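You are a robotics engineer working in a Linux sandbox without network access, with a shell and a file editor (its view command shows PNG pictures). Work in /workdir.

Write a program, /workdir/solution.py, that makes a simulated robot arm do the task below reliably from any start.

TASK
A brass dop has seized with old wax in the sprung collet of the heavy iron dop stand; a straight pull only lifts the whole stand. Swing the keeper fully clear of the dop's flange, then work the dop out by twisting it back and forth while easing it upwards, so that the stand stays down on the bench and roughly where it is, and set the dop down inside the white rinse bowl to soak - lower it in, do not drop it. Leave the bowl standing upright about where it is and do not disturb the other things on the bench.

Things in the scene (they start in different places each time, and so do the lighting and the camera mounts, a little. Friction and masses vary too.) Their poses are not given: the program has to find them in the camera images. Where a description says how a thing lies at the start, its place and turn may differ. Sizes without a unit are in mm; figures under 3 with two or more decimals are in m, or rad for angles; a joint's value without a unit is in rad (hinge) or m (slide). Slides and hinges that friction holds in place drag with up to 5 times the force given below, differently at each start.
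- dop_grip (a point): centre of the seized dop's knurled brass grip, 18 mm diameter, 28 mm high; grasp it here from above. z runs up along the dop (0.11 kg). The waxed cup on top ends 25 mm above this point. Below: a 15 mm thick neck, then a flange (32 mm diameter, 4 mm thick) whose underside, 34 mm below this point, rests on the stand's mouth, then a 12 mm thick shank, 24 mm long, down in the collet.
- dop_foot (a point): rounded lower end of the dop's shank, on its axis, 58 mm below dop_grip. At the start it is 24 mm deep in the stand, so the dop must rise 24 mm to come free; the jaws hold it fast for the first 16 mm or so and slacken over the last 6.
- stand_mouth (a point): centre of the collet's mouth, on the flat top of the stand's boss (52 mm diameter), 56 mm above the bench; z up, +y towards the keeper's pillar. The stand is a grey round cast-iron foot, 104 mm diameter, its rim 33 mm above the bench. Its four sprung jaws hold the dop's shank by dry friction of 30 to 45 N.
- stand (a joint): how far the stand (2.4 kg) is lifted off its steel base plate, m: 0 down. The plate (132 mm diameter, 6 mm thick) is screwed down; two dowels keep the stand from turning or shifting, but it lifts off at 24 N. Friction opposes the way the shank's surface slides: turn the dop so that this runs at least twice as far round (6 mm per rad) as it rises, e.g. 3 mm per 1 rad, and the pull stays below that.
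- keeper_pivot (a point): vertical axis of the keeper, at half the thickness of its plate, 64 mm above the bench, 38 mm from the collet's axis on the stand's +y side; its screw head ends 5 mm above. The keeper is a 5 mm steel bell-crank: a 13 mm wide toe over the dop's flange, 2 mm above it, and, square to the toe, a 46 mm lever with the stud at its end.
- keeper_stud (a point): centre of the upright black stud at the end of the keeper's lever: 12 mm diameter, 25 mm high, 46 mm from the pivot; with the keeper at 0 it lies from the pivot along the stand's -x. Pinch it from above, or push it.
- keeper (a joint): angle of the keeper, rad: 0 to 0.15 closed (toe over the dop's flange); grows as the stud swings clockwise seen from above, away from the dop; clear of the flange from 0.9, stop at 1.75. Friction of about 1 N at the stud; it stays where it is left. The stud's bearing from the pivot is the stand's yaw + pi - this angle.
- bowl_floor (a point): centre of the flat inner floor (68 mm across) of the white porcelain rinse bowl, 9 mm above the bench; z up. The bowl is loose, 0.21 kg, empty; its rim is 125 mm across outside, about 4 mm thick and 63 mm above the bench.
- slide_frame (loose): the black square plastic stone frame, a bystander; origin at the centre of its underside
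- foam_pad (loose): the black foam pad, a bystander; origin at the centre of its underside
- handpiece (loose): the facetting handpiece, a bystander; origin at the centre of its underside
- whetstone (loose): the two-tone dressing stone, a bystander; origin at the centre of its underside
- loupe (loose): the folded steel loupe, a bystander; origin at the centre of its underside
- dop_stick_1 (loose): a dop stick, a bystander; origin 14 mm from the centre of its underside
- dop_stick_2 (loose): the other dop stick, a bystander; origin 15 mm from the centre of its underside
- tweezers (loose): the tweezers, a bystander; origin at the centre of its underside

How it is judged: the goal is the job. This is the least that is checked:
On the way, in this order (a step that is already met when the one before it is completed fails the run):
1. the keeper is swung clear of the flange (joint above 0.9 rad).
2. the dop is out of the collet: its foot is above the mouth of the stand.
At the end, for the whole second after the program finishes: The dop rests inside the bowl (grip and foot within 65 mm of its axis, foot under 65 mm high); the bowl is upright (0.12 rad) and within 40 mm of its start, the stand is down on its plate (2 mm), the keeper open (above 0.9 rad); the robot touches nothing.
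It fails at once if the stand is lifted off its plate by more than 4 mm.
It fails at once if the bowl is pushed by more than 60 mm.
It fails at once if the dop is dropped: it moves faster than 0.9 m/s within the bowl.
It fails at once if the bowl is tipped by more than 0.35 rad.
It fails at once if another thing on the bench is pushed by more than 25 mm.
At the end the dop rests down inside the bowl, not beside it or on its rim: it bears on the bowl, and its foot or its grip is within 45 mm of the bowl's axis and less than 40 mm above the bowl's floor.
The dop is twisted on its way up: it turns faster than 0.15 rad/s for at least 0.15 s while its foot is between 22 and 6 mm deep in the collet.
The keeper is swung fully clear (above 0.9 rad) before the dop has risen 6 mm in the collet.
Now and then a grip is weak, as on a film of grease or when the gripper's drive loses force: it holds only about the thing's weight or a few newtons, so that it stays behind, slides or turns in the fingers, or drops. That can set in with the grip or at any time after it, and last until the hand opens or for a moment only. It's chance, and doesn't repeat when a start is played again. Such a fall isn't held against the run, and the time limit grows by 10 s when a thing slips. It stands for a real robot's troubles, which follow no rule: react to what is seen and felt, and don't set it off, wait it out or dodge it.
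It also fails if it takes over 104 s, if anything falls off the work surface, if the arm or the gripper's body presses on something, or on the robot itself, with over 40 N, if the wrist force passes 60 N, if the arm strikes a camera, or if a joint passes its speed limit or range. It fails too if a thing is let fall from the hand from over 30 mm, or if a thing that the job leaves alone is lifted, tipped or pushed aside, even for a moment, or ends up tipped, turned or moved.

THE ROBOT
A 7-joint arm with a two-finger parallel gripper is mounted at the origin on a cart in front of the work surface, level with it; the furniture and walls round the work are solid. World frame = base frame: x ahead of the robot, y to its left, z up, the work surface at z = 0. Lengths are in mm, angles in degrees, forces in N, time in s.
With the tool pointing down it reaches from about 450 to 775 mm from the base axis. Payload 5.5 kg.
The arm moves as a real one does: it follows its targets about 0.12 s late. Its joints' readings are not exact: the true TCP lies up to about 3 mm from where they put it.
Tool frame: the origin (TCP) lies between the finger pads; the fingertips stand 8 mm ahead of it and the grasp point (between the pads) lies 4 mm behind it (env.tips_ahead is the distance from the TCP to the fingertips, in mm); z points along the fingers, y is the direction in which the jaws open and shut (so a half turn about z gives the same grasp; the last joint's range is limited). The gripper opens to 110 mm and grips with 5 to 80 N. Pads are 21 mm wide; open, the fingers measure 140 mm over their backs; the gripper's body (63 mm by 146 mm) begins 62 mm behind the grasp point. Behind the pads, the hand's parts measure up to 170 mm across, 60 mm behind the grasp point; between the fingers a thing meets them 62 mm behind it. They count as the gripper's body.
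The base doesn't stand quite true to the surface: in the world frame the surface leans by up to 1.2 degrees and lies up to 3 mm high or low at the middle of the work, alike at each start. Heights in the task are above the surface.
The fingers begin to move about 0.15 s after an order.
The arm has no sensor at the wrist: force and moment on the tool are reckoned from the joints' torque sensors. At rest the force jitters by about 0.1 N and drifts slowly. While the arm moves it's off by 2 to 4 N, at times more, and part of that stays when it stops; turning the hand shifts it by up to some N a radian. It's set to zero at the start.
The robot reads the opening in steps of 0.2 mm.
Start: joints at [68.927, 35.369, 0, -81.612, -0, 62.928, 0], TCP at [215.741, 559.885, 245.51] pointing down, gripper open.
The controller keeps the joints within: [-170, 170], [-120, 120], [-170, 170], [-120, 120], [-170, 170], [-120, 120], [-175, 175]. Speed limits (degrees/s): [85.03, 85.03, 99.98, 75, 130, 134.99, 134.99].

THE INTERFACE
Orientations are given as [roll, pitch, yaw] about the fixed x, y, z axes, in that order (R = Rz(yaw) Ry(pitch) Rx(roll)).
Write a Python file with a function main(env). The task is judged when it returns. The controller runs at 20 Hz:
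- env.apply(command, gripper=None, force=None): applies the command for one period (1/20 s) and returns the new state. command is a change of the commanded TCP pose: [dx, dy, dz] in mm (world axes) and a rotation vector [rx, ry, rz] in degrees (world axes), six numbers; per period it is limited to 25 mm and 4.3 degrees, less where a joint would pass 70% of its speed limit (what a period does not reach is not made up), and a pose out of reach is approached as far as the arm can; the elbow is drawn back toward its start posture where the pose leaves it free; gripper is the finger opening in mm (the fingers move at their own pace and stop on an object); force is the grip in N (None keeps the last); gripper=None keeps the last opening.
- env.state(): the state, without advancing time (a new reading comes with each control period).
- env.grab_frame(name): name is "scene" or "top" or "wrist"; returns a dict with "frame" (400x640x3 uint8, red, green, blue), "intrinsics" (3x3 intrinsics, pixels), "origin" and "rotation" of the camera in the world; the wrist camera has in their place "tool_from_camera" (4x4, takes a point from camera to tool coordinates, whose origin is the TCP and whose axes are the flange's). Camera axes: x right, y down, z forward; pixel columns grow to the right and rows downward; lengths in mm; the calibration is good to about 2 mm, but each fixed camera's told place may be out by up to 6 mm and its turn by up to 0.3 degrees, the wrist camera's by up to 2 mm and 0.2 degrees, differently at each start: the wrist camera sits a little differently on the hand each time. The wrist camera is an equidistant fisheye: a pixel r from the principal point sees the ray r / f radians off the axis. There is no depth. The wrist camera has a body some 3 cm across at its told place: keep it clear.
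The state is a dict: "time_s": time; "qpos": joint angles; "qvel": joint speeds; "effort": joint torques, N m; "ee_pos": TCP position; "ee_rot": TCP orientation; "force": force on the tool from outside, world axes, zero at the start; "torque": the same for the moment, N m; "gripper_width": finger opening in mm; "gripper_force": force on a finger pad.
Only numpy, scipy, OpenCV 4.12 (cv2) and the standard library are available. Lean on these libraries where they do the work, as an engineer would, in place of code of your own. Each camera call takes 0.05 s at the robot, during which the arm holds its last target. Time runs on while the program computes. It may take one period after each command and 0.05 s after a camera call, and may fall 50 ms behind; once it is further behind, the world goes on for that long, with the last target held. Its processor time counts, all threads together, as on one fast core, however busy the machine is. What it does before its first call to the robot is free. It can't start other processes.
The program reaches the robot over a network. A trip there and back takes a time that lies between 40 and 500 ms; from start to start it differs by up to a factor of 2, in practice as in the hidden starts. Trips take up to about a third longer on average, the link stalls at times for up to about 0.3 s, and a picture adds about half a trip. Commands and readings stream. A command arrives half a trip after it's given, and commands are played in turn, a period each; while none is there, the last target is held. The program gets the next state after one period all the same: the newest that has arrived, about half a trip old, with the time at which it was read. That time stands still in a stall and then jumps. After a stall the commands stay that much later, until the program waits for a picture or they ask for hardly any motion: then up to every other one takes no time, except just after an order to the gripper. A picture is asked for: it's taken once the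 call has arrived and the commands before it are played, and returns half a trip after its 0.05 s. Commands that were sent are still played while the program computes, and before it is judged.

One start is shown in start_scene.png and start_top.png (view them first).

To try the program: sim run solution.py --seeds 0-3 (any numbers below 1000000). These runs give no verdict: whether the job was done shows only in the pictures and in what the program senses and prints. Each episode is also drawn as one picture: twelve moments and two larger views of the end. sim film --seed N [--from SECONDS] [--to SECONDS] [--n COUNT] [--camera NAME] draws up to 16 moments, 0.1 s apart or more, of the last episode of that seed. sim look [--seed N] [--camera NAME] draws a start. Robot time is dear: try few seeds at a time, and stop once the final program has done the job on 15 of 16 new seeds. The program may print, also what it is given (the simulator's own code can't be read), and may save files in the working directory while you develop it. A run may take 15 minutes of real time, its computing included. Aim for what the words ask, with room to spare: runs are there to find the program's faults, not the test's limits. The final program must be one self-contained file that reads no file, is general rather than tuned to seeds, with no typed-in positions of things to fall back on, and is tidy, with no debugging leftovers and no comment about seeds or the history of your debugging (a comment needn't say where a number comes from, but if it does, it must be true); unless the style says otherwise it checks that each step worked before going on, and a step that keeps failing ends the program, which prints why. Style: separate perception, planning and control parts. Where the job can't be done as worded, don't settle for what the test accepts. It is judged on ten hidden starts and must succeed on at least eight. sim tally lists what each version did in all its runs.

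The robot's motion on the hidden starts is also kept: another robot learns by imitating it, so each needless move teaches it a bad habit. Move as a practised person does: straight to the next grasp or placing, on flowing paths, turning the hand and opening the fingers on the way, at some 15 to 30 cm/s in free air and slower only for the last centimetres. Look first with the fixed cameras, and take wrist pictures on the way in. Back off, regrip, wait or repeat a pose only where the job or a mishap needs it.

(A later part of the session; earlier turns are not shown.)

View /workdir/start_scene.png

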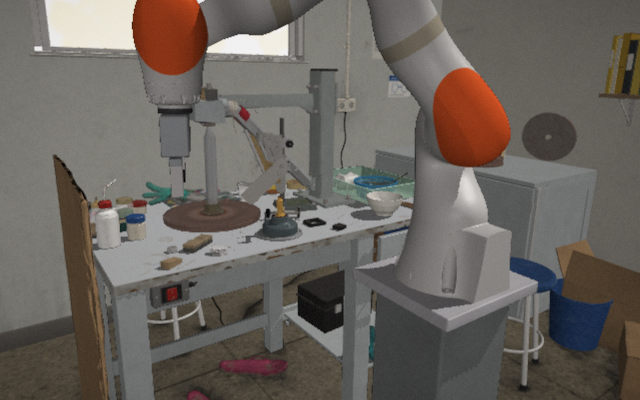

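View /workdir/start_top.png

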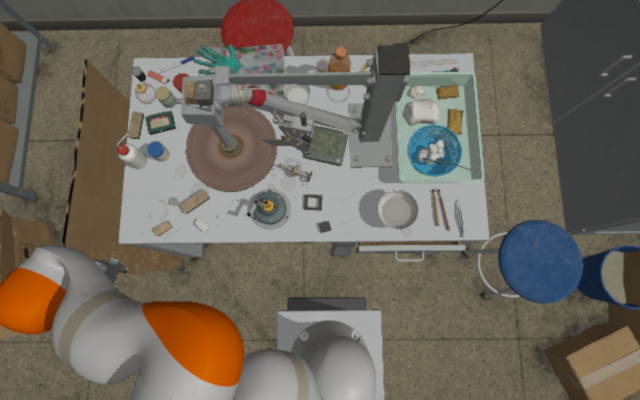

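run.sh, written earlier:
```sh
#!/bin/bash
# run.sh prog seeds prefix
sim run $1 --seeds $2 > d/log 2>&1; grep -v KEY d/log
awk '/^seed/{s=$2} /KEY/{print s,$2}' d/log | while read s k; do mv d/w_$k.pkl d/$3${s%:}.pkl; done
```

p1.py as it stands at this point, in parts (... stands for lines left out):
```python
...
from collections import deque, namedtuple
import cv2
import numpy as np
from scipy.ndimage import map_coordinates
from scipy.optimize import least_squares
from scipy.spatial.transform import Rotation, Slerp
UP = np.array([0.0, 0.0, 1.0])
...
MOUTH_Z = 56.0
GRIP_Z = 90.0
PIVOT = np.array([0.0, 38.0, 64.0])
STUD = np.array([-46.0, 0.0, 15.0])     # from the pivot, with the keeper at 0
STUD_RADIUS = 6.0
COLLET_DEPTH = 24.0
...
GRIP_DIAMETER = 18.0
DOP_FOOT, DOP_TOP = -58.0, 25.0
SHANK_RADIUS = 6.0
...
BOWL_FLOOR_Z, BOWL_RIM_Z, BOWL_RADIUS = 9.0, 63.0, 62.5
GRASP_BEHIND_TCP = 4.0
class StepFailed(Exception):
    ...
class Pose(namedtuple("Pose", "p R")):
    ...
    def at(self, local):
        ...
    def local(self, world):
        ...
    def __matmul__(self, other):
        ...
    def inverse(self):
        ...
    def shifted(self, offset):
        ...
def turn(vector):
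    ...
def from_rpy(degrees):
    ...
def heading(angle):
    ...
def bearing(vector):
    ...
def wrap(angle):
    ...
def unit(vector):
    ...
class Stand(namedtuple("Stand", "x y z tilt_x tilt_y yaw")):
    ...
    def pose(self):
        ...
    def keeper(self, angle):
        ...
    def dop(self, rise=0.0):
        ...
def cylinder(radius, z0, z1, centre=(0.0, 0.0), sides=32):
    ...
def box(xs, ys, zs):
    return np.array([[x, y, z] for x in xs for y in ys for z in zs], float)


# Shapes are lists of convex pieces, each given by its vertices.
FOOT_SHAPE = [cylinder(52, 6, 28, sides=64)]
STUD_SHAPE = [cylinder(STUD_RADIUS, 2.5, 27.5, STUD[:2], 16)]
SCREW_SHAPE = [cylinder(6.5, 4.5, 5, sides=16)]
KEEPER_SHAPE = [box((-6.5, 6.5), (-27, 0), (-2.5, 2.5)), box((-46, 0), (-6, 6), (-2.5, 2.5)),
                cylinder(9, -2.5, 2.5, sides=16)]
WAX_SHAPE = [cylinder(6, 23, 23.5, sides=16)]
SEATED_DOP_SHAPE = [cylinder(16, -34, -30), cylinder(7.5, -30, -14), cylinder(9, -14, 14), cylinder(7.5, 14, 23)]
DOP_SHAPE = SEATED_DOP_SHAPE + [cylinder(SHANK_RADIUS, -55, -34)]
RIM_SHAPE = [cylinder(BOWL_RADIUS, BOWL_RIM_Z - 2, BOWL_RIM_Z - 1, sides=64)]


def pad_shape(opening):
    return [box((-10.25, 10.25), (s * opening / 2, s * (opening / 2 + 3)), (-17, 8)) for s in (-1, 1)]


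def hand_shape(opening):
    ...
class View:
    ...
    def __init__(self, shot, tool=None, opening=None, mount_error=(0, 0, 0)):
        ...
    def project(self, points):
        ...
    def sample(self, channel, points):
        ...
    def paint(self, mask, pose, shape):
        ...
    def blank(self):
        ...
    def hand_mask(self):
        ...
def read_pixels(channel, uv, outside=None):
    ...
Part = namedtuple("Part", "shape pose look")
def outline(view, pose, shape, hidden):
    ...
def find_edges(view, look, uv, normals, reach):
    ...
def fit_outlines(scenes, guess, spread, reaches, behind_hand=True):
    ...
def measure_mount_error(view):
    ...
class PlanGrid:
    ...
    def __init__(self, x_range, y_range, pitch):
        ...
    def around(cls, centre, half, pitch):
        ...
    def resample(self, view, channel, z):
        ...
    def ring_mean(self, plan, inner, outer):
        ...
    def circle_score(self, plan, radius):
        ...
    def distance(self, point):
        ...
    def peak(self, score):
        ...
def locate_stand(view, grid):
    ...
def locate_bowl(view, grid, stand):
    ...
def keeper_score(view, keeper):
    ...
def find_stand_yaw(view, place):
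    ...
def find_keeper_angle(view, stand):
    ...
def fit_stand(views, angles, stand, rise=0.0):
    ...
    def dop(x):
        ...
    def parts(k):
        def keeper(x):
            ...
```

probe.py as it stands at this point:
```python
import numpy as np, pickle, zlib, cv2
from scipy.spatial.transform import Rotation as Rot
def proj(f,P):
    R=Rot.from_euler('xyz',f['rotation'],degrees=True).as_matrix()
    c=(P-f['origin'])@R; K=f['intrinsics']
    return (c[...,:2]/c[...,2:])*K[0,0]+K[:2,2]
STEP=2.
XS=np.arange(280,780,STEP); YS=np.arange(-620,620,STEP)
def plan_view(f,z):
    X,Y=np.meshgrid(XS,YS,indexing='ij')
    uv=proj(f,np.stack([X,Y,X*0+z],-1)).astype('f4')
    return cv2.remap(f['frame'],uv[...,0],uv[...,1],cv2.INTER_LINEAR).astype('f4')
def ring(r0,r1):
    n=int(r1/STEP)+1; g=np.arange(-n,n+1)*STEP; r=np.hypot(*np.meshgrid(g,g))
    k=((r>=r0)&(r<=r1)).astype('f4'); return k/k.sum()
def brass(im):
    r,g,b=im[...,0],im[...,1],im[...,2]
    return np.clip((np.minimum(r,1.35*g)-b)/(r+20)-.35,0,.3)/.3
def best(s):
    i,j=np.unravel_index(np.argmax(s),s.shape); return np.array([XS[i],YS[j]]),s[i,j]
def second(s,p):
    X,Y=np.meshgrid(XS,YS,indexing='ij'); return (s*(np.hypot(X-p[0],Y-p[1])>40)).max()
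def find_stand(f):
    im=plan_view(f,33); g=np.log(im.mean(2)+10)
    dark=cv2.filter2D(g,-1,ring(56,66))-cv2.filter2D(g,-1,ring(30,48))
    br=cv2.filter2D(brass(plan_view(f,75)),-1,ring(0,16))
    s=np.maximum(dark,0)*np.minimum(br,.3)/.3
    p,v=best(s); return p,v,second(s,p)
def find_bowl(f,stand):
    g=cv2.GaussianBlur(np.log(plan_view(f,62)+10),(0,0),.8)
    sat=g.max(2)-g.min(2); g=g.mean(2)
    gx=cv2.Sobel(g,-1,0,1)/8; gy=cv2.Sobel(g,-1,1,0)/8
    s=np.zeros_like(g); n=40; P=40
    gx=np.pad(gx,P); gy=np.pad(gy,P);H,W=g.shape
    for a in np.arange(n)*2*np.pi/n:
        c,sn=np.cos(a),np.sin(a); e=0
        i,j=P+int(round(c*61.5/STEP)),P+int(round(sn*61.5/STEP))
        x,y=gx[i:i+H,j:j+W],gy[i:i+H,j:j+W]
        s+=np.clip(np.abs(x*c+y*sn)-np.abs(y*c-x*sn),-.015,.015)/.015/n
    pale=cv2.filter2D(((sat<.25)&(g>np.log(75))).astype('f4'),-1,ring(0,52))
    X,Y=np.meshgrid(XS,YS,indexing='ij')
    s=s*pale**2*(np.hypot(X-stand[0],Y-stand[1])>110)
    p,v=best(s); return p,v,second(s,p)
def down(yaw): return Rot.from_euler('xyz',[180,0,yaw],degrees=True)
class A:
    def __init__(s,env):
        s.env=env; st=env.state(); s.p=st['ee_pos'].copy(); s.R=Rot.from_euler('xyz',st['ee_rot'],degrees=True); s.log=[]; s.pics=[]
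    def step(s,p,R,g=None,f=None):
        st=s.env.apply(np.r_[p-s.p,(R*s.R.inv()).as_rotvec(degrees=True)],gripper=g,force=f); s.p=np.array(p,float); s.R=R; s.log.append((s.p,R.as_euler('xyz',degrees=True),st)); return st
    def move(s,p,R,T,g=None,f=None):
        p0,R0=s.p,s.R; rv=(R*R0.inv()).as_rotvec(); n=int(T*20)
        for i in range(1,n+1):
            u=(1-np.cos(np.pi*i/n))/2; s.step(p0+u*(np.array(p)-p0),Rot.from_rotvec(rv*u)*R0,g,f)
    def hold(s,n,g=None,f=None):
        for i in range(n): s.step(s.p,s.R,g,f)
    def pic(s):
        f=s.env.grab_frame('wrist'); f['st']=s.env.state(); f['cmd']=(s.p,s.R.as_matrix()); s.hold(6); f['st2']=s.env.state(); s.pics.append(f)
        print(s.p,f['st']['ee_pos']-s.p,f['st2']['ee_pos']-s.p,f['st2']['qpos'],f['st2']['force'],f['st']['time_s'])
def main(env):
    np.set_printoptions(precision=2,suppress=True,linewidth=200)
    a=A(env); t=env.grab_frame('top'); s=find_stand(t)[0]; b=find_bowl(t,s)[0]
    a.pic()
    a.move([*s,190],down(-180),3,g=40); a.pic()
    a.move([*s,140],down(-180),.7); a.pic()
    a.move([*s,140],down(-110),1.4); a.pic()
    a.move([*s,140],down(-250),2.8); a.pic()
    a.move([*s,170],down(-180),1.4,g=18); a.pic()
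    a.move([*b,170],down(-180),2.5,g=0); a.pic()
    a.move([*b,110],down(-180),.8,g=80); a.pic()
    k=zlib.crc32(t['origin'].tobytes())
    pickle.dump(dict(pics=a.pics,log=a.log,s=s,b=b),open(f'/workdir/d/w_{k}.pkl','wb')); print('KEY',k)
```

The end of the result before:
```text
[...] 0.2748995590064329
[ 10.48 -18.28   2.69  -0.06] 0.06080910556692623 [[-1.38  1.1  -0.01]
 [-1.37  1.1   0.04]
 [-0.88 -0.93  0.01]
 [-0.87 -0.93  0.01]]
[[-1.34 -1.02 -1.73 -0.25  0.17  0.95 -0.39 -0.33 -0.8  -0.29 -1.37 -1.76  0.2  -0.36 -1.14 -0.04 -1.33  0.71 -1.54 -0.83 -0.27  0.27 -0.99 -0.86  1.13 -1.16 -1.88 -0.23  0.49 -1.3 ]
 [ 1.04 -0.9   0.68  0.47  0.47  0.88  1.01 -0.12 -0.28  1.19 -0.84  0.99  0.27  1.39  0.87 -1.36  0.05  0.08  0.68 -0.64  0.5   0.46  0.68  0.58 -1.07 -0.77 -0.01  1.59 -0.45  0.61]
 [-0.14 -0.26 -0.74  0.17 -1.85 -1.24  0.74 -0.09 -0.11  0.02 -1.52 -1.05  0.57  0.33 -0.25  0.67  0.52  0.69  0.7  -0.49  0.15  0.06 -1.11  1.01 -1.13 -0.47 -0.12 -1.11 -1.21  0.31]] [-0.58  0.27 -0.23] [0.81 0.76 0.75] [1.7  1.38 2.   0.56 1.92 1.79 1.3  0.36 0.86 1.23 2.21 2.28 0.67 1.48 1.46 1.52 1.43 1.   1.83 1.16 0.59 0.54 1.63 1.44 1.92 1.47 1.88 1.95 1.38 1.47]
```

```bash
cd /workdir; python3 - <<'E'
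s=open('p1.py').read()
s=s.replace("box((-10.25, 10.25), (s * opening / 2, s * (opening / 2 + 3)), (-17, 8))","box((-10.5, 10.5), (s * opening / 2, s * (opening / 2 + 2.7)), (-18, 8))")
s=s.replace("cylinder(7.5, 14, 23)]","cylinder(7, 14, 22)]").replace("cylinder(6, 23, 23.5, sides=16)","cylinder(5.8, 22, 22.5, sides=16)").replace("(-6, 6), (-2.5, 2.5))","(-5.5, 5.5), (-2.5, 2.5))")
open('p1.py','w').write(s)
E
cat > p2.py <<'E'


def fit_bowl(view, guess):
    rim = Part(RIM_SHAPE, lambda x: Pose(x, np.eye(3)), "any")
    x, (support,) = fit_outlines([(view, [rim])], guess, [5, 5, 2], (8, 4, 2))
    return x, support


# --------------------------------------------------------------------------- planning

PERIOD = 0.05
FREE_SPEED, NEAR_SPEED, TOUCH_SPEED = 270.0, 110.0, 30.0    # mm/s
TURN_SPEED = 1.25                                           # rad/s
APPROACH_OPENING = 36.0
KEEPER_OPEN = 1.4
LEAN = np.radians(40)

Waypoint = namedtuple("Waypoint", "pose speed")


def pointing_down(yaw, axis=UP):
    """Tool orientation with the fingers pointing down the given axis and tool x towards yaw."""
    y = unit(np.cross(heading(yaw), axis))
    return np.column_stack([np.cross(axis, y), y, -axis])


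def comfortable_yaw(position, yaw, slack):
    """The yaw nearest to the wanted one that keeps the last joint within slack of mid-range."""
    middle = bearing(position) + np.pi
    return middle + np.clip(wrap(yaw - middle), -slack, slack)


def trajectory(start, waypoints, blend=0.35):
    """One pose per period along the waypoints, corners and ends rounded over blend seconds."""
    poses = [start] + [w.pose for w in waypoints]
    turns = Rotation.from_matrix([pose.R for pose in poses])
    places = np.array([pose.p for pose in poses])
    spans = np.maximum(np.linalg.norm(np.diff(places, axis=0), axis=1) / [w.speed for w in waypoints],
                       (turns[1:] * turns[:-1].inv()).magnitude() / TURN_SPEED)
    knots = np.r_[0, np.cumsum(spans + 1e-6)]
    window = np.hanning(round(blend / PERIOD) + 2)[1:-1]
    margin = len(window) - 1
    times = np.pad(np.linspace(0, knots[-1], int(knots[-1] / PERIOD) + 2)[1:], margin, constant_values=(0, knots[-1]))
    quats = Slerp(knots, turns)(times).as_quat()
    quats[1:] *= np.cumprod(np.sign(np.sum(quats[1:] * quats[:-1], axis=1)))[:, None]
    samples = np.column_stack([np.interp(times, knots, c) for c in places.T] + [quats])
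    smooth = np.column_stack([np.convolve(c, window / window.sum(), "valid") for c in samples.T])
    return [Pose(p, R) for p, R in zip(smooth[:, :3], Rotation.from_quat(smooth[:, 3:]).as_matrix())]


def plan_transit(start, goal, speed=FREE_SPEED):
    """Swing about the base rather than cut across, which would fold the arm too tightly."""
    share = np.linspace(0, 1, 9)[1:]
    ends = np.array([[np.hypot(*pose.p[:2]), bearing(pose.p), pose.p[2]] for pose in (start, goal)])
    turns = Slerp([0, 1], Rotation.from_matrix([start.R, goal.R]))(share).as_matrix()
    polar = ends[0] + share[:, None] * (ends[1] - ends[0])
    return [Waypoint(Pose(r * heading(a) + z * UP, R), speed) for (r, a, z), R in zip(polar, turns)]


def keeper_hand_yaw(stand):
    """Jaws along the middle of the stud's arc, which puts the wrist camera over the stand."""
    return comfortable_yaw(stand.pose.p, stand.yaw + np.pi - KEEPER_OPEN / 2, np.radians(150))


def plan_keeper_view(stand):
    stud = stand.keeper(0).at(STUD)
    return Pose(stud + UP * 70, pointing_down(keeper_hand_yaw(stand)))


def plan_keeper_swing(stand, angle):
    """Lower the open fingers round the stud, push it along its arc with one pad, and lift off."""
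    R = pointing_down(keeper_hand_yaw(stand))
    stud = [stand.keeper(a).at(STUD) + UP * 6 for a in np.linspace(angle, KEEPER_OPEN, 9)]
    push = R[:, 1] * np.sign(R[:, 1] @ (stud[-1] - stud[0]))
    lead = push * (APPROACH_OPENING / 2 - STUD_RADIUS)
    path = [Waypoint(Pose(stud[0] + UP * 25, R), FREE_SPEED), Waypoint(Pose(stud[0], R), NEAR_SPEED)]
    path += [Waypoint(Pose(p + lead, R), 0.7 * NEAR_SPEED) for p in stud]
    return path + [Waypoint(Pose(stud[-1] + lead - 3 * push + UP * 48, R), 1.5 * NEAR_SPEED)]


def plan_dop_grasp(stand, rise):
    """Hand along the dop's axis, turned so that the opened keeper stays in the camera's view."""
    dop = stand.dop(rise)
    yaw = comfortable_yaw(dop.p, stand.yaw + np.radians(205), np.radians(100))
    return Pose(dop.at(-UP * GRASP_BEHIND_TCP), pointing_down(yaw, dop.R[:, 2]))


def backed_off(pose, distance):
    return pose.shifted(-distance * pose.R[:, 2])


def plan_lean_direction(bowl):
    """The side to which the hand leans over the bowl: across the bench's length, wrist clear of base and edges."""
    outward = np.sign(bowl[1]) * (1 if abs(bowl[1]) < 280 else -1)
    wrist_x = min(bowl[0], 460.0)
    return np.arctan2(outward * 200.0, wrist_x - bowl[0])


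def plan_set_down(bowl, direction):
    R = turn(np.cross(UP, heading(direction)) * LEAN) @ pointing_down(direction)
    ball = bowl - 11 * heading(direction) + UP * (BOWL_FLOOR_Z + SHANK_RADIUS)
    return Pose(ball - R[:, 2] * (-DOP_FOOT - SHANK_RADIUS - GRASP_BEHIND_TCP), R)


# --------------------------------------------------------------------------- control

class Arm:
    """Streams poses to the robot and keeps its latest readings."""

    def __init__(self, env):
        self.env = env
        self.readings = deque([env.state()], maxlen=40)
        self.target = self.measured_pose()
        self.mount_error = None

    @property
    def state(self):
        return self.readings[-1]

    def measured_pose(self):
        return Pose(np.array(self.state["ee_pos"], float), from_rpy(self.state["ee_rot"]))

    def mean(self, key, count):
        return np.mean([state[key] for state in list(self.readings)[-count:]], axis=0)

    def send(self, pose, opening=None, force=None):
        rotation = Rotation.from_matrix(pose.R @ self.target.R.T).as_rotvec(degrees=True)
        self.readings.append(self.env.apply(np.r_[pose.p - self.target.p, rotation], gripper=opening, force=force))
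        self.target = pose

    def hold(self, seconds, opening=None, force=None):
        for _ in range(round(seconds / PERIOD)):
            self.send(self.target, opening, force)
            opening = force = None

    def move(self, waypoints, opening=None, force=None):
        for pose in trajectory(self.target, waypoints):
            self.send(pose, opening, force)
            opening = force = None

    def look(self):
        """A wrist picture, taken once the arm has caught up with its target."""
        self.hold(0.15)
        shot = self.env.grab_frame("wrist")
        self.readings.append(self.env.state())
        tool, opening = self.measured_pose(), self.state["gripper_width"]
        if self.mount_error is None:
            self.mount_error = measure_mount_error(View(shot, tool, opening))
        return View(shot, tool, opening, self.mount_error)

    def close(self, force):
        self.hold(0.3, 0, force)
        for _ in range(40):
            if self.state["gripper_force"] > 0.7 * force: break
            self.hold(PERIOD)


def twist_out(arm):
    grasp = arm.target
    angle = speed = rise = 0.0
    side = 1
    while rise < 27:
        left = np.radians(50) - side * angle
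        speed = min(1.4, speed + 6 * PERIOD, np.sqrt(2 * 6 * max(left, 0)))
        step = min(speed * PERIOD, left)
        angle += side * step
        rise += 2.4 * step * speed / 1.4
        if step >= left: side, speed = -side, 0
        arm.send(backed_off(grasp, rise) @ Pose(np.zeros(3), turn(UP * angle)))


def main(env):
    np.set_printoptions(precision=2,suppress=True,linewidth=200)
    bench = PlanGrid((280, 780), (-620, 620), 2.5)
    arm = Arm(env)
    top = View(env.grab_frame("top"))
    place = locate_stand(top, bench)
    bowl = locate_bowl(top, bench, place)
    stand = find_stand_yaw(top, place)
    arm.move(plan_transit(arm.target, plan_keeper_view(stand)), APPROACH_OPENING)
    v1 = arm.look()
    stand = find_stand_yaw(v1, locate_stand(v1, PlanGrid.around(place, 100, 2.0)))
    stand, (a1,), sup = fit_stand([v1], [0.07], stand)
    print(arm.mount_error, np.array(stand), a1, np.array(sup))
    arm.move(plan_keeper_swing(stand, a1) + [Waypoint(backed_off(plan_dop_grasp(stand, 0), 50), FREE_SPEED)])
    v2 = arm.look()
    stand, (a1, a2), sup = fit_stand([v1, v2], [a1, find_keeper_angle(v2, stand)], stand)
    print(np.array(stand), a1, a2, np.array(sup))
    arm.move([Waypoint(plan_dop_grasp(stand, 0), NEAR_SPEED)])
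    arm.close(70)
    print('closed', arm.state['time_s'], arm.state['gripper_width'], arm.state['qpos'])
    twist_out(arm)
    print('out', arm.state['time_s'])
    bowl = bowl + stand.pose.p - place
    bowl[2] = stand.z - (bowl - stand.pose.p)[:2] @ stand.pose.R[:2, 2]
    d = plan_lean_direction(bowl)
    up = arm.target.shifted(UP * 35)
    arm.move([Waypoint(up, NEAR_SPEED)] + plan_transit(up, plan_set_down(bowl, d).shifted(UP * 85)))
    v3 = arm.look()
    print(bowl, arm.state['qpos'], v3.tool.p - arm.target.p)
    bowl, sup = fit_bowl(v3, bowl)
    print(bowl, sup)
    down = plan_set_down(bowl, d)
    arm.move([Waypoint(backed_off(down, 15).shifted(UP * 10), NEAR_SPEED), Waypoint(down, TOUCH_SPEED)], force=15)
    arm.look()
    print(arm.state['qpos'], arm.state['time_s'])
    arm.hold(0.5, 26)
    arm.move([Waypoint(backed_off(down, 40), NEAR_SPEED), Waypoint(backed_off(down, 50).shifted(UP * 50), FREE_SPEED)])
    arm.look()
E
cat > rec.py <<'E'


_main = main
def main(env):
    import pickle, zlib
    L = dict(log=[], pics=[])
    class W:
        tips_ahead = env.tips_ahead
        def state(s): return env.state()
        def apply(s, c, gripper=None, force=None):
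            gripper, force = INJECT(L, c, gripper, force)
            st = env.apply(c, gripper=gripper, force=force); L['log'].append((np.array(c), gripper, force, st)); return st
        def grab_frame(s, n):
            f = env.grab_frame(n); L['pics'].append({**f, 'name': n, 'st': env.state(), 'i': len(L['log'])}); return f
    try: _main(W())
    finally:
        k = zlib.crc32(L['pics'][0]['frame'].tobytes()); pickle.dump(L, open(f'/workdir/d/w_{k}.pkl', 'wb')); print('KEY', k)
def INJECT(L, c, g, f): return g, f
E
cat > plot.py <<'E'
import sys,pickle,numpy as np,cv2
def panel(t,Y,name,W=1500,H=170):
    im=np.full((H,W,3),255,'u1'); Y=np.atleast_2d(np.array(Y).T); lo,hi=Y.min(),Y.max()+1e-6
    X=lambda a:(50+(a-t[0])/(t[-1]-t[0])*(W-60))
    for s in range(int(t[0])+1,int(t[-1])+1): cv2.line(im,(int(X(s)),0),(int(X(s)),H),(230,230,230)); cv2.putText(im,str(s),(int(X(s)),H-2),0,.35,(0,0,0))
    for v in np.linspace(lo,hi,5): y=int(H-15-(v-lo)/(hi-lo)*(H-25)); cv2.line(im,(50,y),(W,y),(230,230,230)); cv2.putText(im,f'{v:.2f}',(0,y+4),0,.38,(0,0,0))
    for y,c in zip(Y,[(0,0,255),(0,160,0),(255,0,0)]): cv2.polylines(im,[np.c_[X(t),H-15-(y-lo)/(hi-lo)*(H-25)].astype('i4')],False,c)
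    cv2.putText(im,name,(60,14),0,.5,(0,0,0)); return im
out=[]
for n in sys.argv[1:]:
    L=pickle.load(open(f'd/{n}.pkl','rb')); S=[l[3] for l in L['log']]; g=lambda k:np.array([s[k] for s in S]); t=g('time_s')
    out+=[panel(t,g('force'),n+' F'),panel(t,g('torque')[:,2],'Tz'),panel(t,g('ee_pos')[:,2].clip(0,160),'z',H=110),panel(t,np.c_[g('gripper_width').clip(0,40),g('gripper_force')],'w,gf',H=110)]
cv2.imwrite('d/m.png',np.vstack(out))
ims=[[cv2.resize(f['frame'][50:330,170:520,::-1],None,fx=1.1,fy=1.1) for f in pickle.load(open(f'd/{n}.pkl','rb'))['pics'] if f['name']=='wrist'] for n in sys.argv[1:]]
ims=[r[i:i+5] for r in ims for i in range(0,len(r),5)]
cv2.imwrite('d/v.png',np.vstack([np.hstack(r+[r[0]*0]*(5-len(r))) for r in ims]))
E
cat p1.py p2.py rec.py > dev.py; ./run.sh dev.py 0-1 r; python3 plot.py r0 r1
```

View /workdir/d/m.png

View /workdir/d/v.png

```text
seed 0: ran (24.67 s, 0.12 s of it while the program computed)
  peaks (forces smoothed over 0.04 s; joint_speed as a share of its limit): {'wrist_N': 16.52, 'joint_speed': 0.7}
  printed:
    [-1.44  1.16 -0.03] [440.6  253.77  -2.62   0.    -0.    -0.27] 0.061783596847229096 [1.   0.67 0.78 0.86 0.84 0.96]
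    [440.56 254.18  -2.02   0.    -0.    -0.27] 0.06275125121709435 1.3348951782740568 [0.97 0.42 0.67 0.77 0.78 0.9  1.   0.46 0.89 0.67 0.94 0.92]
    closed 7.1417 17.182 [  26.88   40.12    3.93 -103.55   -4.07   36.31   23.44]
    out 16.8917
    [ 443.06 -138.32   -3.27] [ -59.45   44.27   41.45 -109.93    5.62   43.46  -98.61] [-0.78 87.1   0.96]
    [ 442.97 -142.02   -3.28] 0.75
    [ -53.11   52.73   32.   -108.54    9.44   35.9  -107.35] 21.5417
seed 1: ran (26.87 s, 0.11 s of it while the program computed)
  peaks (forces smoothed over 0.04 s; joint_speed as a share of its limit): {'wrist_N': 18.11, 'joint_speed': 0.7}
  printed:
    [-1.11 -0.83 -0.16] [ 444.61 -223.8    -0.26   -0.      0.      0.63] 0.1277205530971276 [1.   0.59 0.94 0.85 0.94 0.87]
    [ 444.66 -223.57   -0.69    0.      0.      0.63] 0.1314942930927106 1.3442629550179919 [0.97 0.55 0.89 0.82 0.89 0.88 0.96 0.58 0.72 0.82 0.98 0.9 ]
    closed 8.8167 16.94 [ -28.14   39.16    1.92 -105.16   -2.18   35.84  -85.96]
    out 18.5667
    [474.66 171.43  -0.75] [  72.46   56.45  -55.25 -102.49   11.57   48.9    85.9 ] [ -6.39 -62.36  -0.23]
    [474.28 172.16  -0.85] 0.22641509433962265
    [  61.58   58.45  -37.49 -101.16   -2.95   41.19  103.03] 23.675
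seed 0 drawn, picture: /workdir/pics/film_25_0.png
seed 1 drawn, picture: /workdir/pics/film_25_1.png
2 run
```

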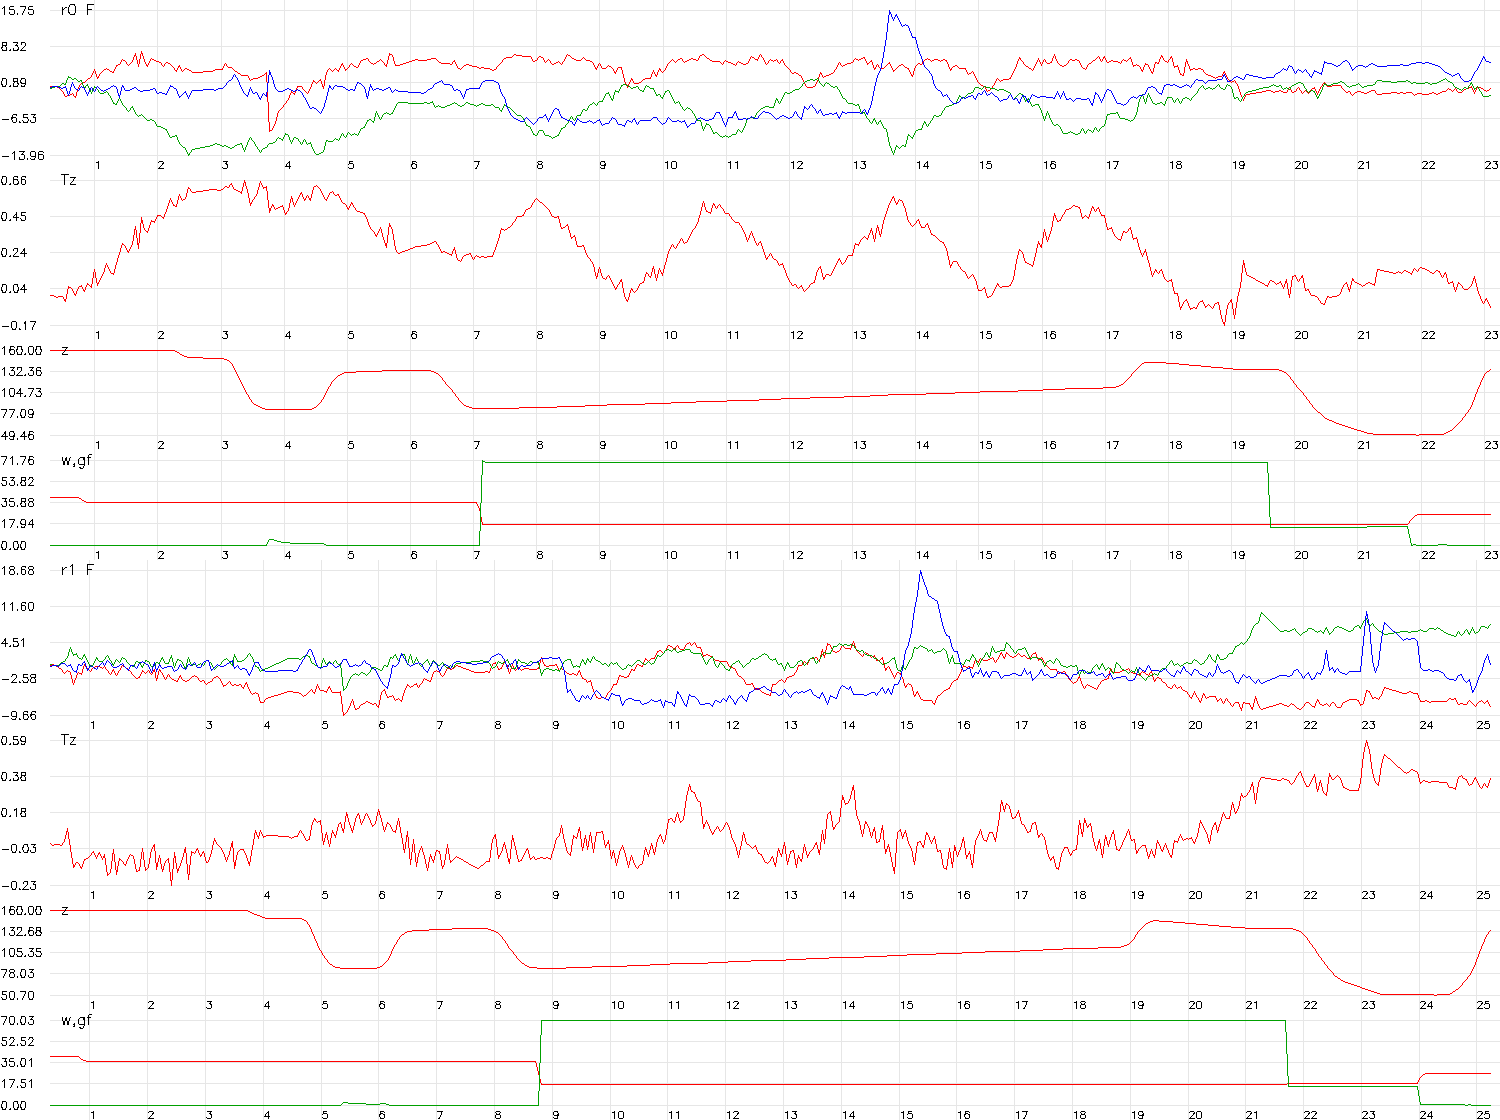

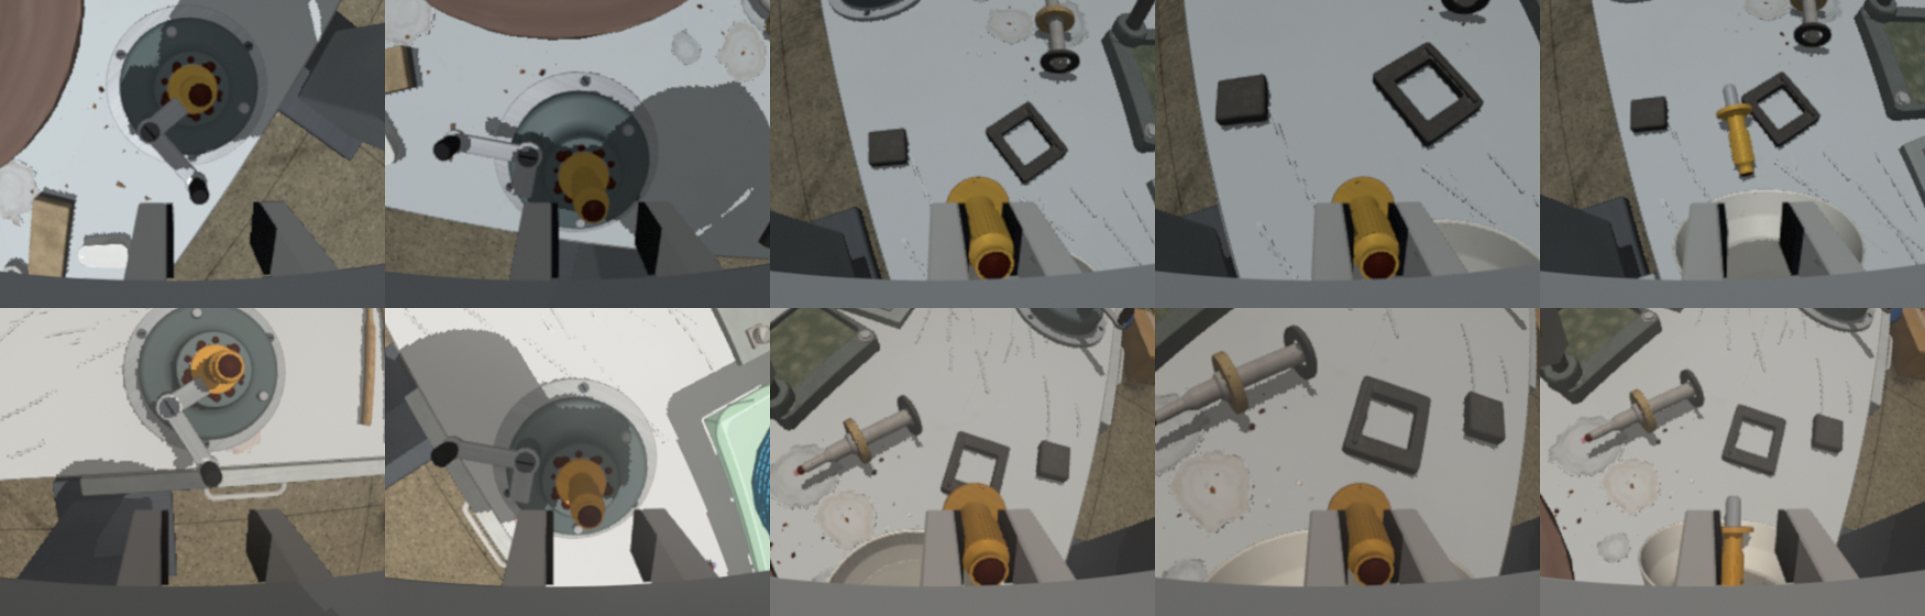

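```bash
cd /workdir; cat > kin.py <<'E'
from p1 import *
import pickle
np.set_printoptions(precision=2,suppress=True,linewidth=200)
AX=np.array([[0,0,1],[0,1,0],[0,0,1],[0,-1,0],[0,0,1],[0,1,0],[0,0,1.]]); LN=[0,360,0,420,0,400,0]
def fk(q,L=275.5):
    p=np.zeros(3);R=np.eye(3);o=[];a=[]
    for qi,ax,l in zip(q,AX,LN):
        p=p+R[:,2]*l; o.append(p); a.append(R@ax); R=R@turn(ax*qi)
    p=p+R[:,2]*L; a=np.array(a)
    return Pose(p,R),np.vstack([np.cross(a,p-np.array(o)).T,a.T])
if __name__=='__main__':
  from plot import panel
E
sed -i 's/^out=\[\]/if __name__!="__main__": sys.argv=sys.argv[:1]+["r0"]\nout=[]/' plot.py
cat >> kin.py <<'E'
  out=[]
  for n in 'r0','r1':
    L=pickle.load(open(f'd/{n}.pkl','rb')); S=[l[3] for l in L['log']]; g=lambda k:np.array([s[k] for s in S]); t=g('time_s')
    for s in S[::90]:
        P,J=fk(np.radians(s['qpos'])); print(P.local(s['ee_pos']),Rotation.from_matrix(P.R.T@from_rpy(s['ee_rot'])).as_rotvec(degrees=True))
    lim=np.array([85.03, 85.03, 99.98, 75, 130, 134.99, 134.99]); v=g('qvel')/lim
    out+=[panel(t,g('effort')[:,6],'e7'),panel(t,v[:,:3],'v123'),panel(t,v[:,3:6],'v456',H=120),panel(t,v[:,6],'v7',H=100),panel(t,g('qpos')[:,[0,2,4]],'q135',H=140)]
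  cv2.imwrite('d/m.png',np.vstack(out))
E
python3 kin.py
```

View /workdir/d/m.png

```text
[0. 0. 0.] [-0.  0. -0.]
[ 0. -0.  0.] [ 0.  0. -0.]
[-0.  0.  0.] [-0. -0. -0.]
[0. 0. 0.] [-0.  0. -0.]
[-0.  0.  0.] [-0. -0. -0.]
[0. 0. 0.] [-0.  0. -0.]
[0. 0. 0.] [-0. -0. -0.]
[-0.  0.  0.] [-0. -0. -0.]
[-0.  0.  0.] [ 0. -0. -0.]
[-0.  0.  0.] [-0. -0. -0.]
[ 0. -0.  0.] [ 0.  0. -0.]
```

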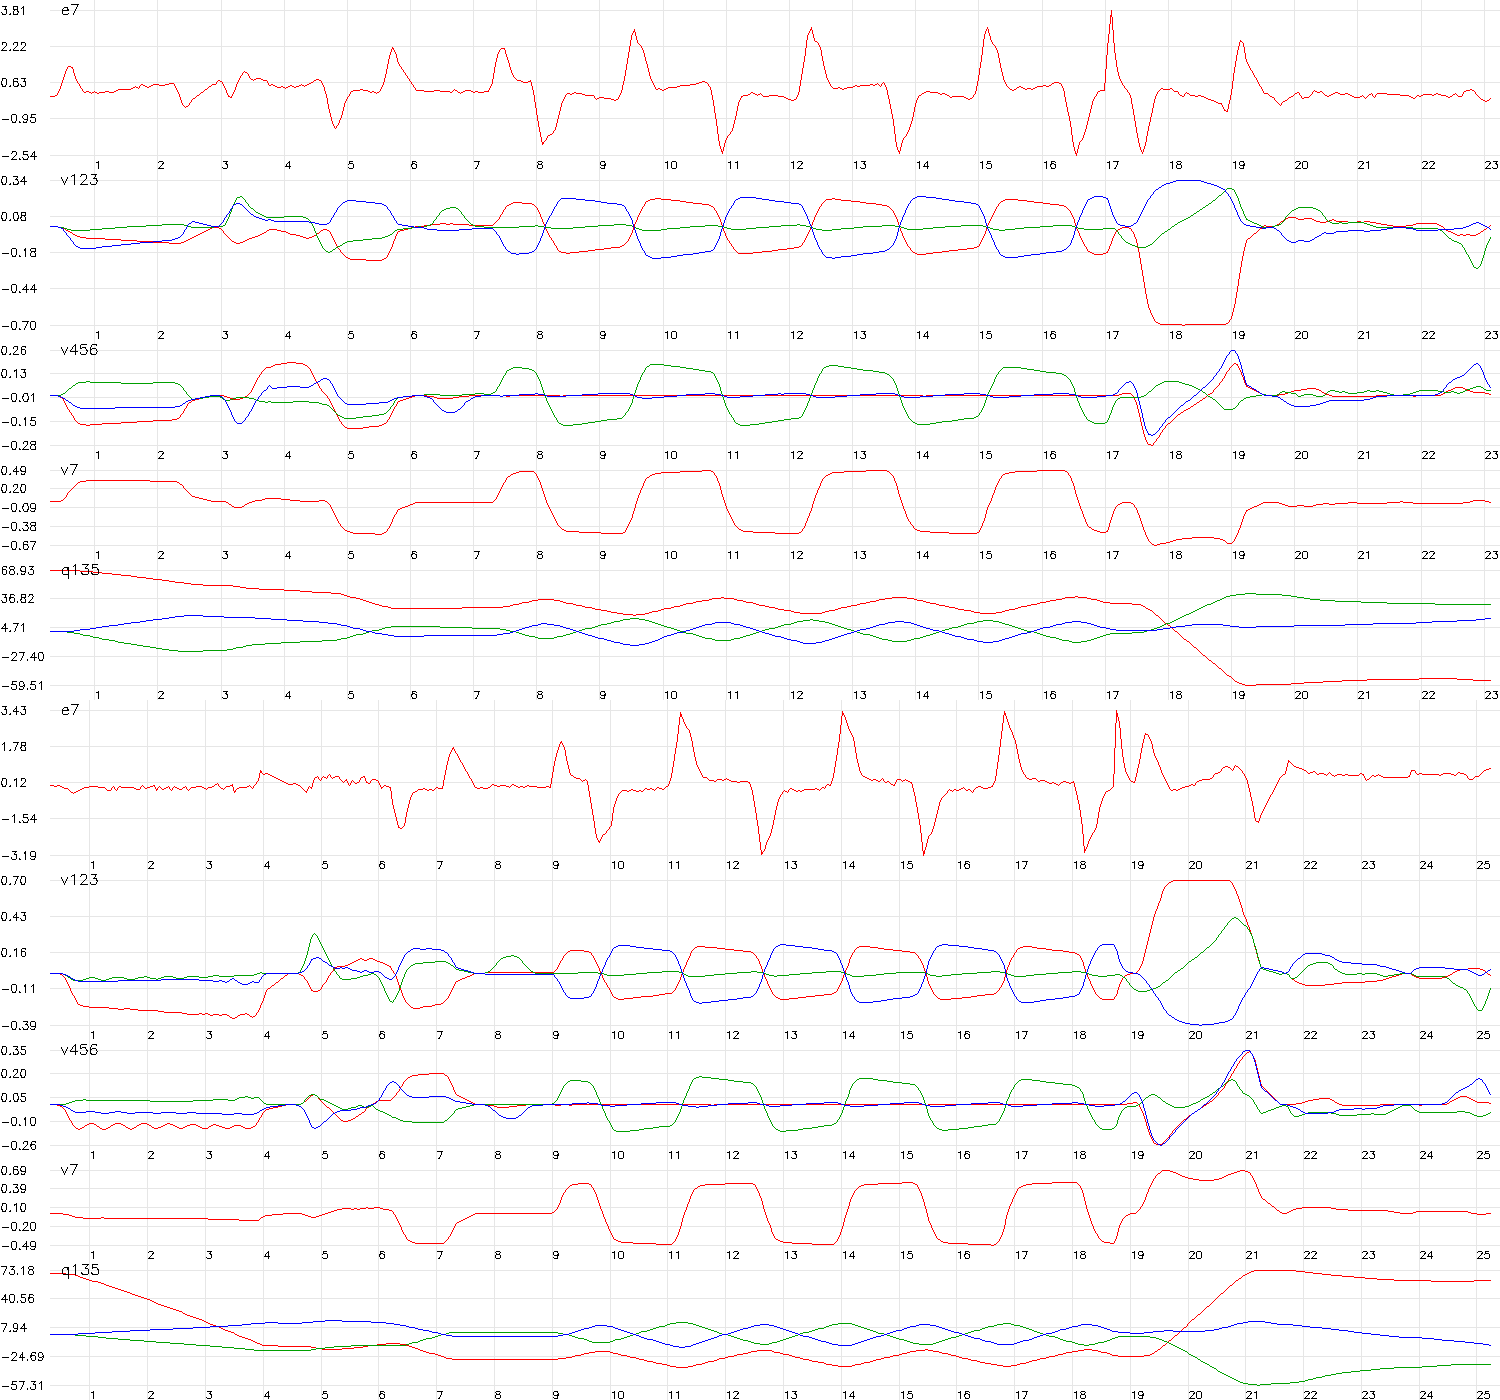

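```bash
cd /workdir; cat > t3.py <<'E'
from kin import *
lim=np.radians([85.03, 85.03, 99.98, 75, 130, 134.99, 134.99])
for k,m in [(k,m) for k in(0.01,.02,.03,.05,.08) for m in ([1]*7,[1]*6+[0],[0,0,1,0,0,0,0],[0,0,1,0,1,0,0])]:
  r=[]
  for n in 'r0','r1':
    L=pickle.load(open(f'd/{n}.pkl','rb')); q0=np.radians([68.927,35.369,0,-81.612,0,62.928,0]); q=q0.copy(); Q=[]
    for c,*_ in L['log']:
        P,J=fk(q); Ji=np.linalg.pinv(J); dq=Ji@np.r_[c[:3],np.radians(c[3:])]+k*(np.eye(7)-Ji@J)@((q0-q)*m)
        dq/=max(1,np.max(abs(dq)/lim/.05/.7)); q=q+dq; Q.append(q)
    Q=np.degrees(Q); M=np.array([l[3]['qpos'] for l in L['log']]); r.append(min(np.sqrt(((Q[:-d]-M[d:])**2).mean()) for d in range(2,9)))
  print(k,m,np.array(r))
def mk(f,e=(0,0,0)):
    st=f['st2']; return View(f,Pose(st['ee_pos'],from_rpy(st['ee_rot'])),st['gripper_width'],e)
ims=[]
for k,e in (0,(-1.4,1.1,0)),(1,(-.9,-.9,0)):
    d=pickle.load(open(f'd/w{k}.pkl','rb'))
    for f in d['pics'][6:8]:
        v=mk(f,e); b=locate_bowl(v,PlanGrid.around(d['b'],110,2.),[0,0])
        b,s=fit_outlines([(v,[Part(RIM_SHAPE,lambda x:Pose(x,np.eye(3)),'any')])],b,[5,5,5],(8,4,2)); print(b,s)
        # profile search
        a=np.linspace(0,6.283,120); C=np.c_[np.cos(a),np.sin(a),0*a]; g=np.log(v.grey); h=v.hand_mask()
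        R=np.arange(25,70,.25); Z=np.arange(0,70,.5); sc=np.zeros((len(Z),len(R)))
        for i,z in enumerate(Z):
            P=b+R[:,None,None]*C+UP*z; sc[i]=np.clip(np.abs(v.sample(g,P+.6*C)-v.sample(g,P-.6*C)),0,.04).mean(1)
        ims.append(cv2.resize((sc[::-1]/sc.max())**2*255,None,fx=2.5,fy=5).astype('u1'))
cv2.imwrite('d/m.png',np.hstack(ims))
E
python3 t3.py
```

View /workdir/d/m.png

```text
0.01 [1, 1, 1, 1, 1, 1, 1] [11.42  7.05]
0.01 [1, 1, 1, 1, 1, 1, 0] [ 9.51 14.61]
0.01 [0, 0, 1, 0, 0, 0, 0] [4.6  5.03]
0.01 [0, 0, 1, 0, 1, 0, 0] [3.19 3.81]
0.02 [1, 1, 1, 1, 1, 1, 1] [11.74  6.51]
0.02 [1, 1, 1, 1, 1, 1, 0] [11.85 15.21]
0.02 [0, 0, 1, 0, 0, 0, 0] [2.85 2.68]
0.02 [0, 0, 1, 0, 1, 0, 0] [1.74 2.21]
0.03 [1, 1, 1, 1, 1, 1, 1] [11.89  6.22]
0.03 [1, 1, 1, 1, 1, 1, 0] [13.48 15.43]
0.03 [0, 0, 1, 0, 0, 0, 0] [2.58 1.62]
0.03 [0, 0, 1, 0, 1, 0, 0] [1.43 2.07]
0.05 [1, 1, 1, 1, 1, 1, 1] [12.06  5.9 ]
0.05 [1, 1, 1, 1, 1, 1, 0] [15.31 15.75]
0.05 [0, 0, 1, 0, 0, 0, 0] [4.12 3.3 ]
0.05 [0, 0, 1, 0, 1, 0, 0] [2.15 3.31]
0.08 [1, 1, 1, 1, 1, 1, 1] [12.2   5.69]
0.08 [1, 1, 1, 1, 1, 1, 0] [16.62 16.03]
0.08 [0, 0, 1, 0, 0, 0, 0] [6.42 6.49]
0.08 [0, 0, 1, 0, 1, 0, 0] [3.29 4.8 ]
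[ 449.72 -145.37   -3.35] [np.float64(0.9245283018867925)]
[ 449.05 -142.57   -5.21] [np.float64(0.8742857142857143)]
[468.44 180.28  -9.04] [np.float64(1.0)]
[468.35 177.88 -10.43] [np.float64(0.993103448275862)]
```

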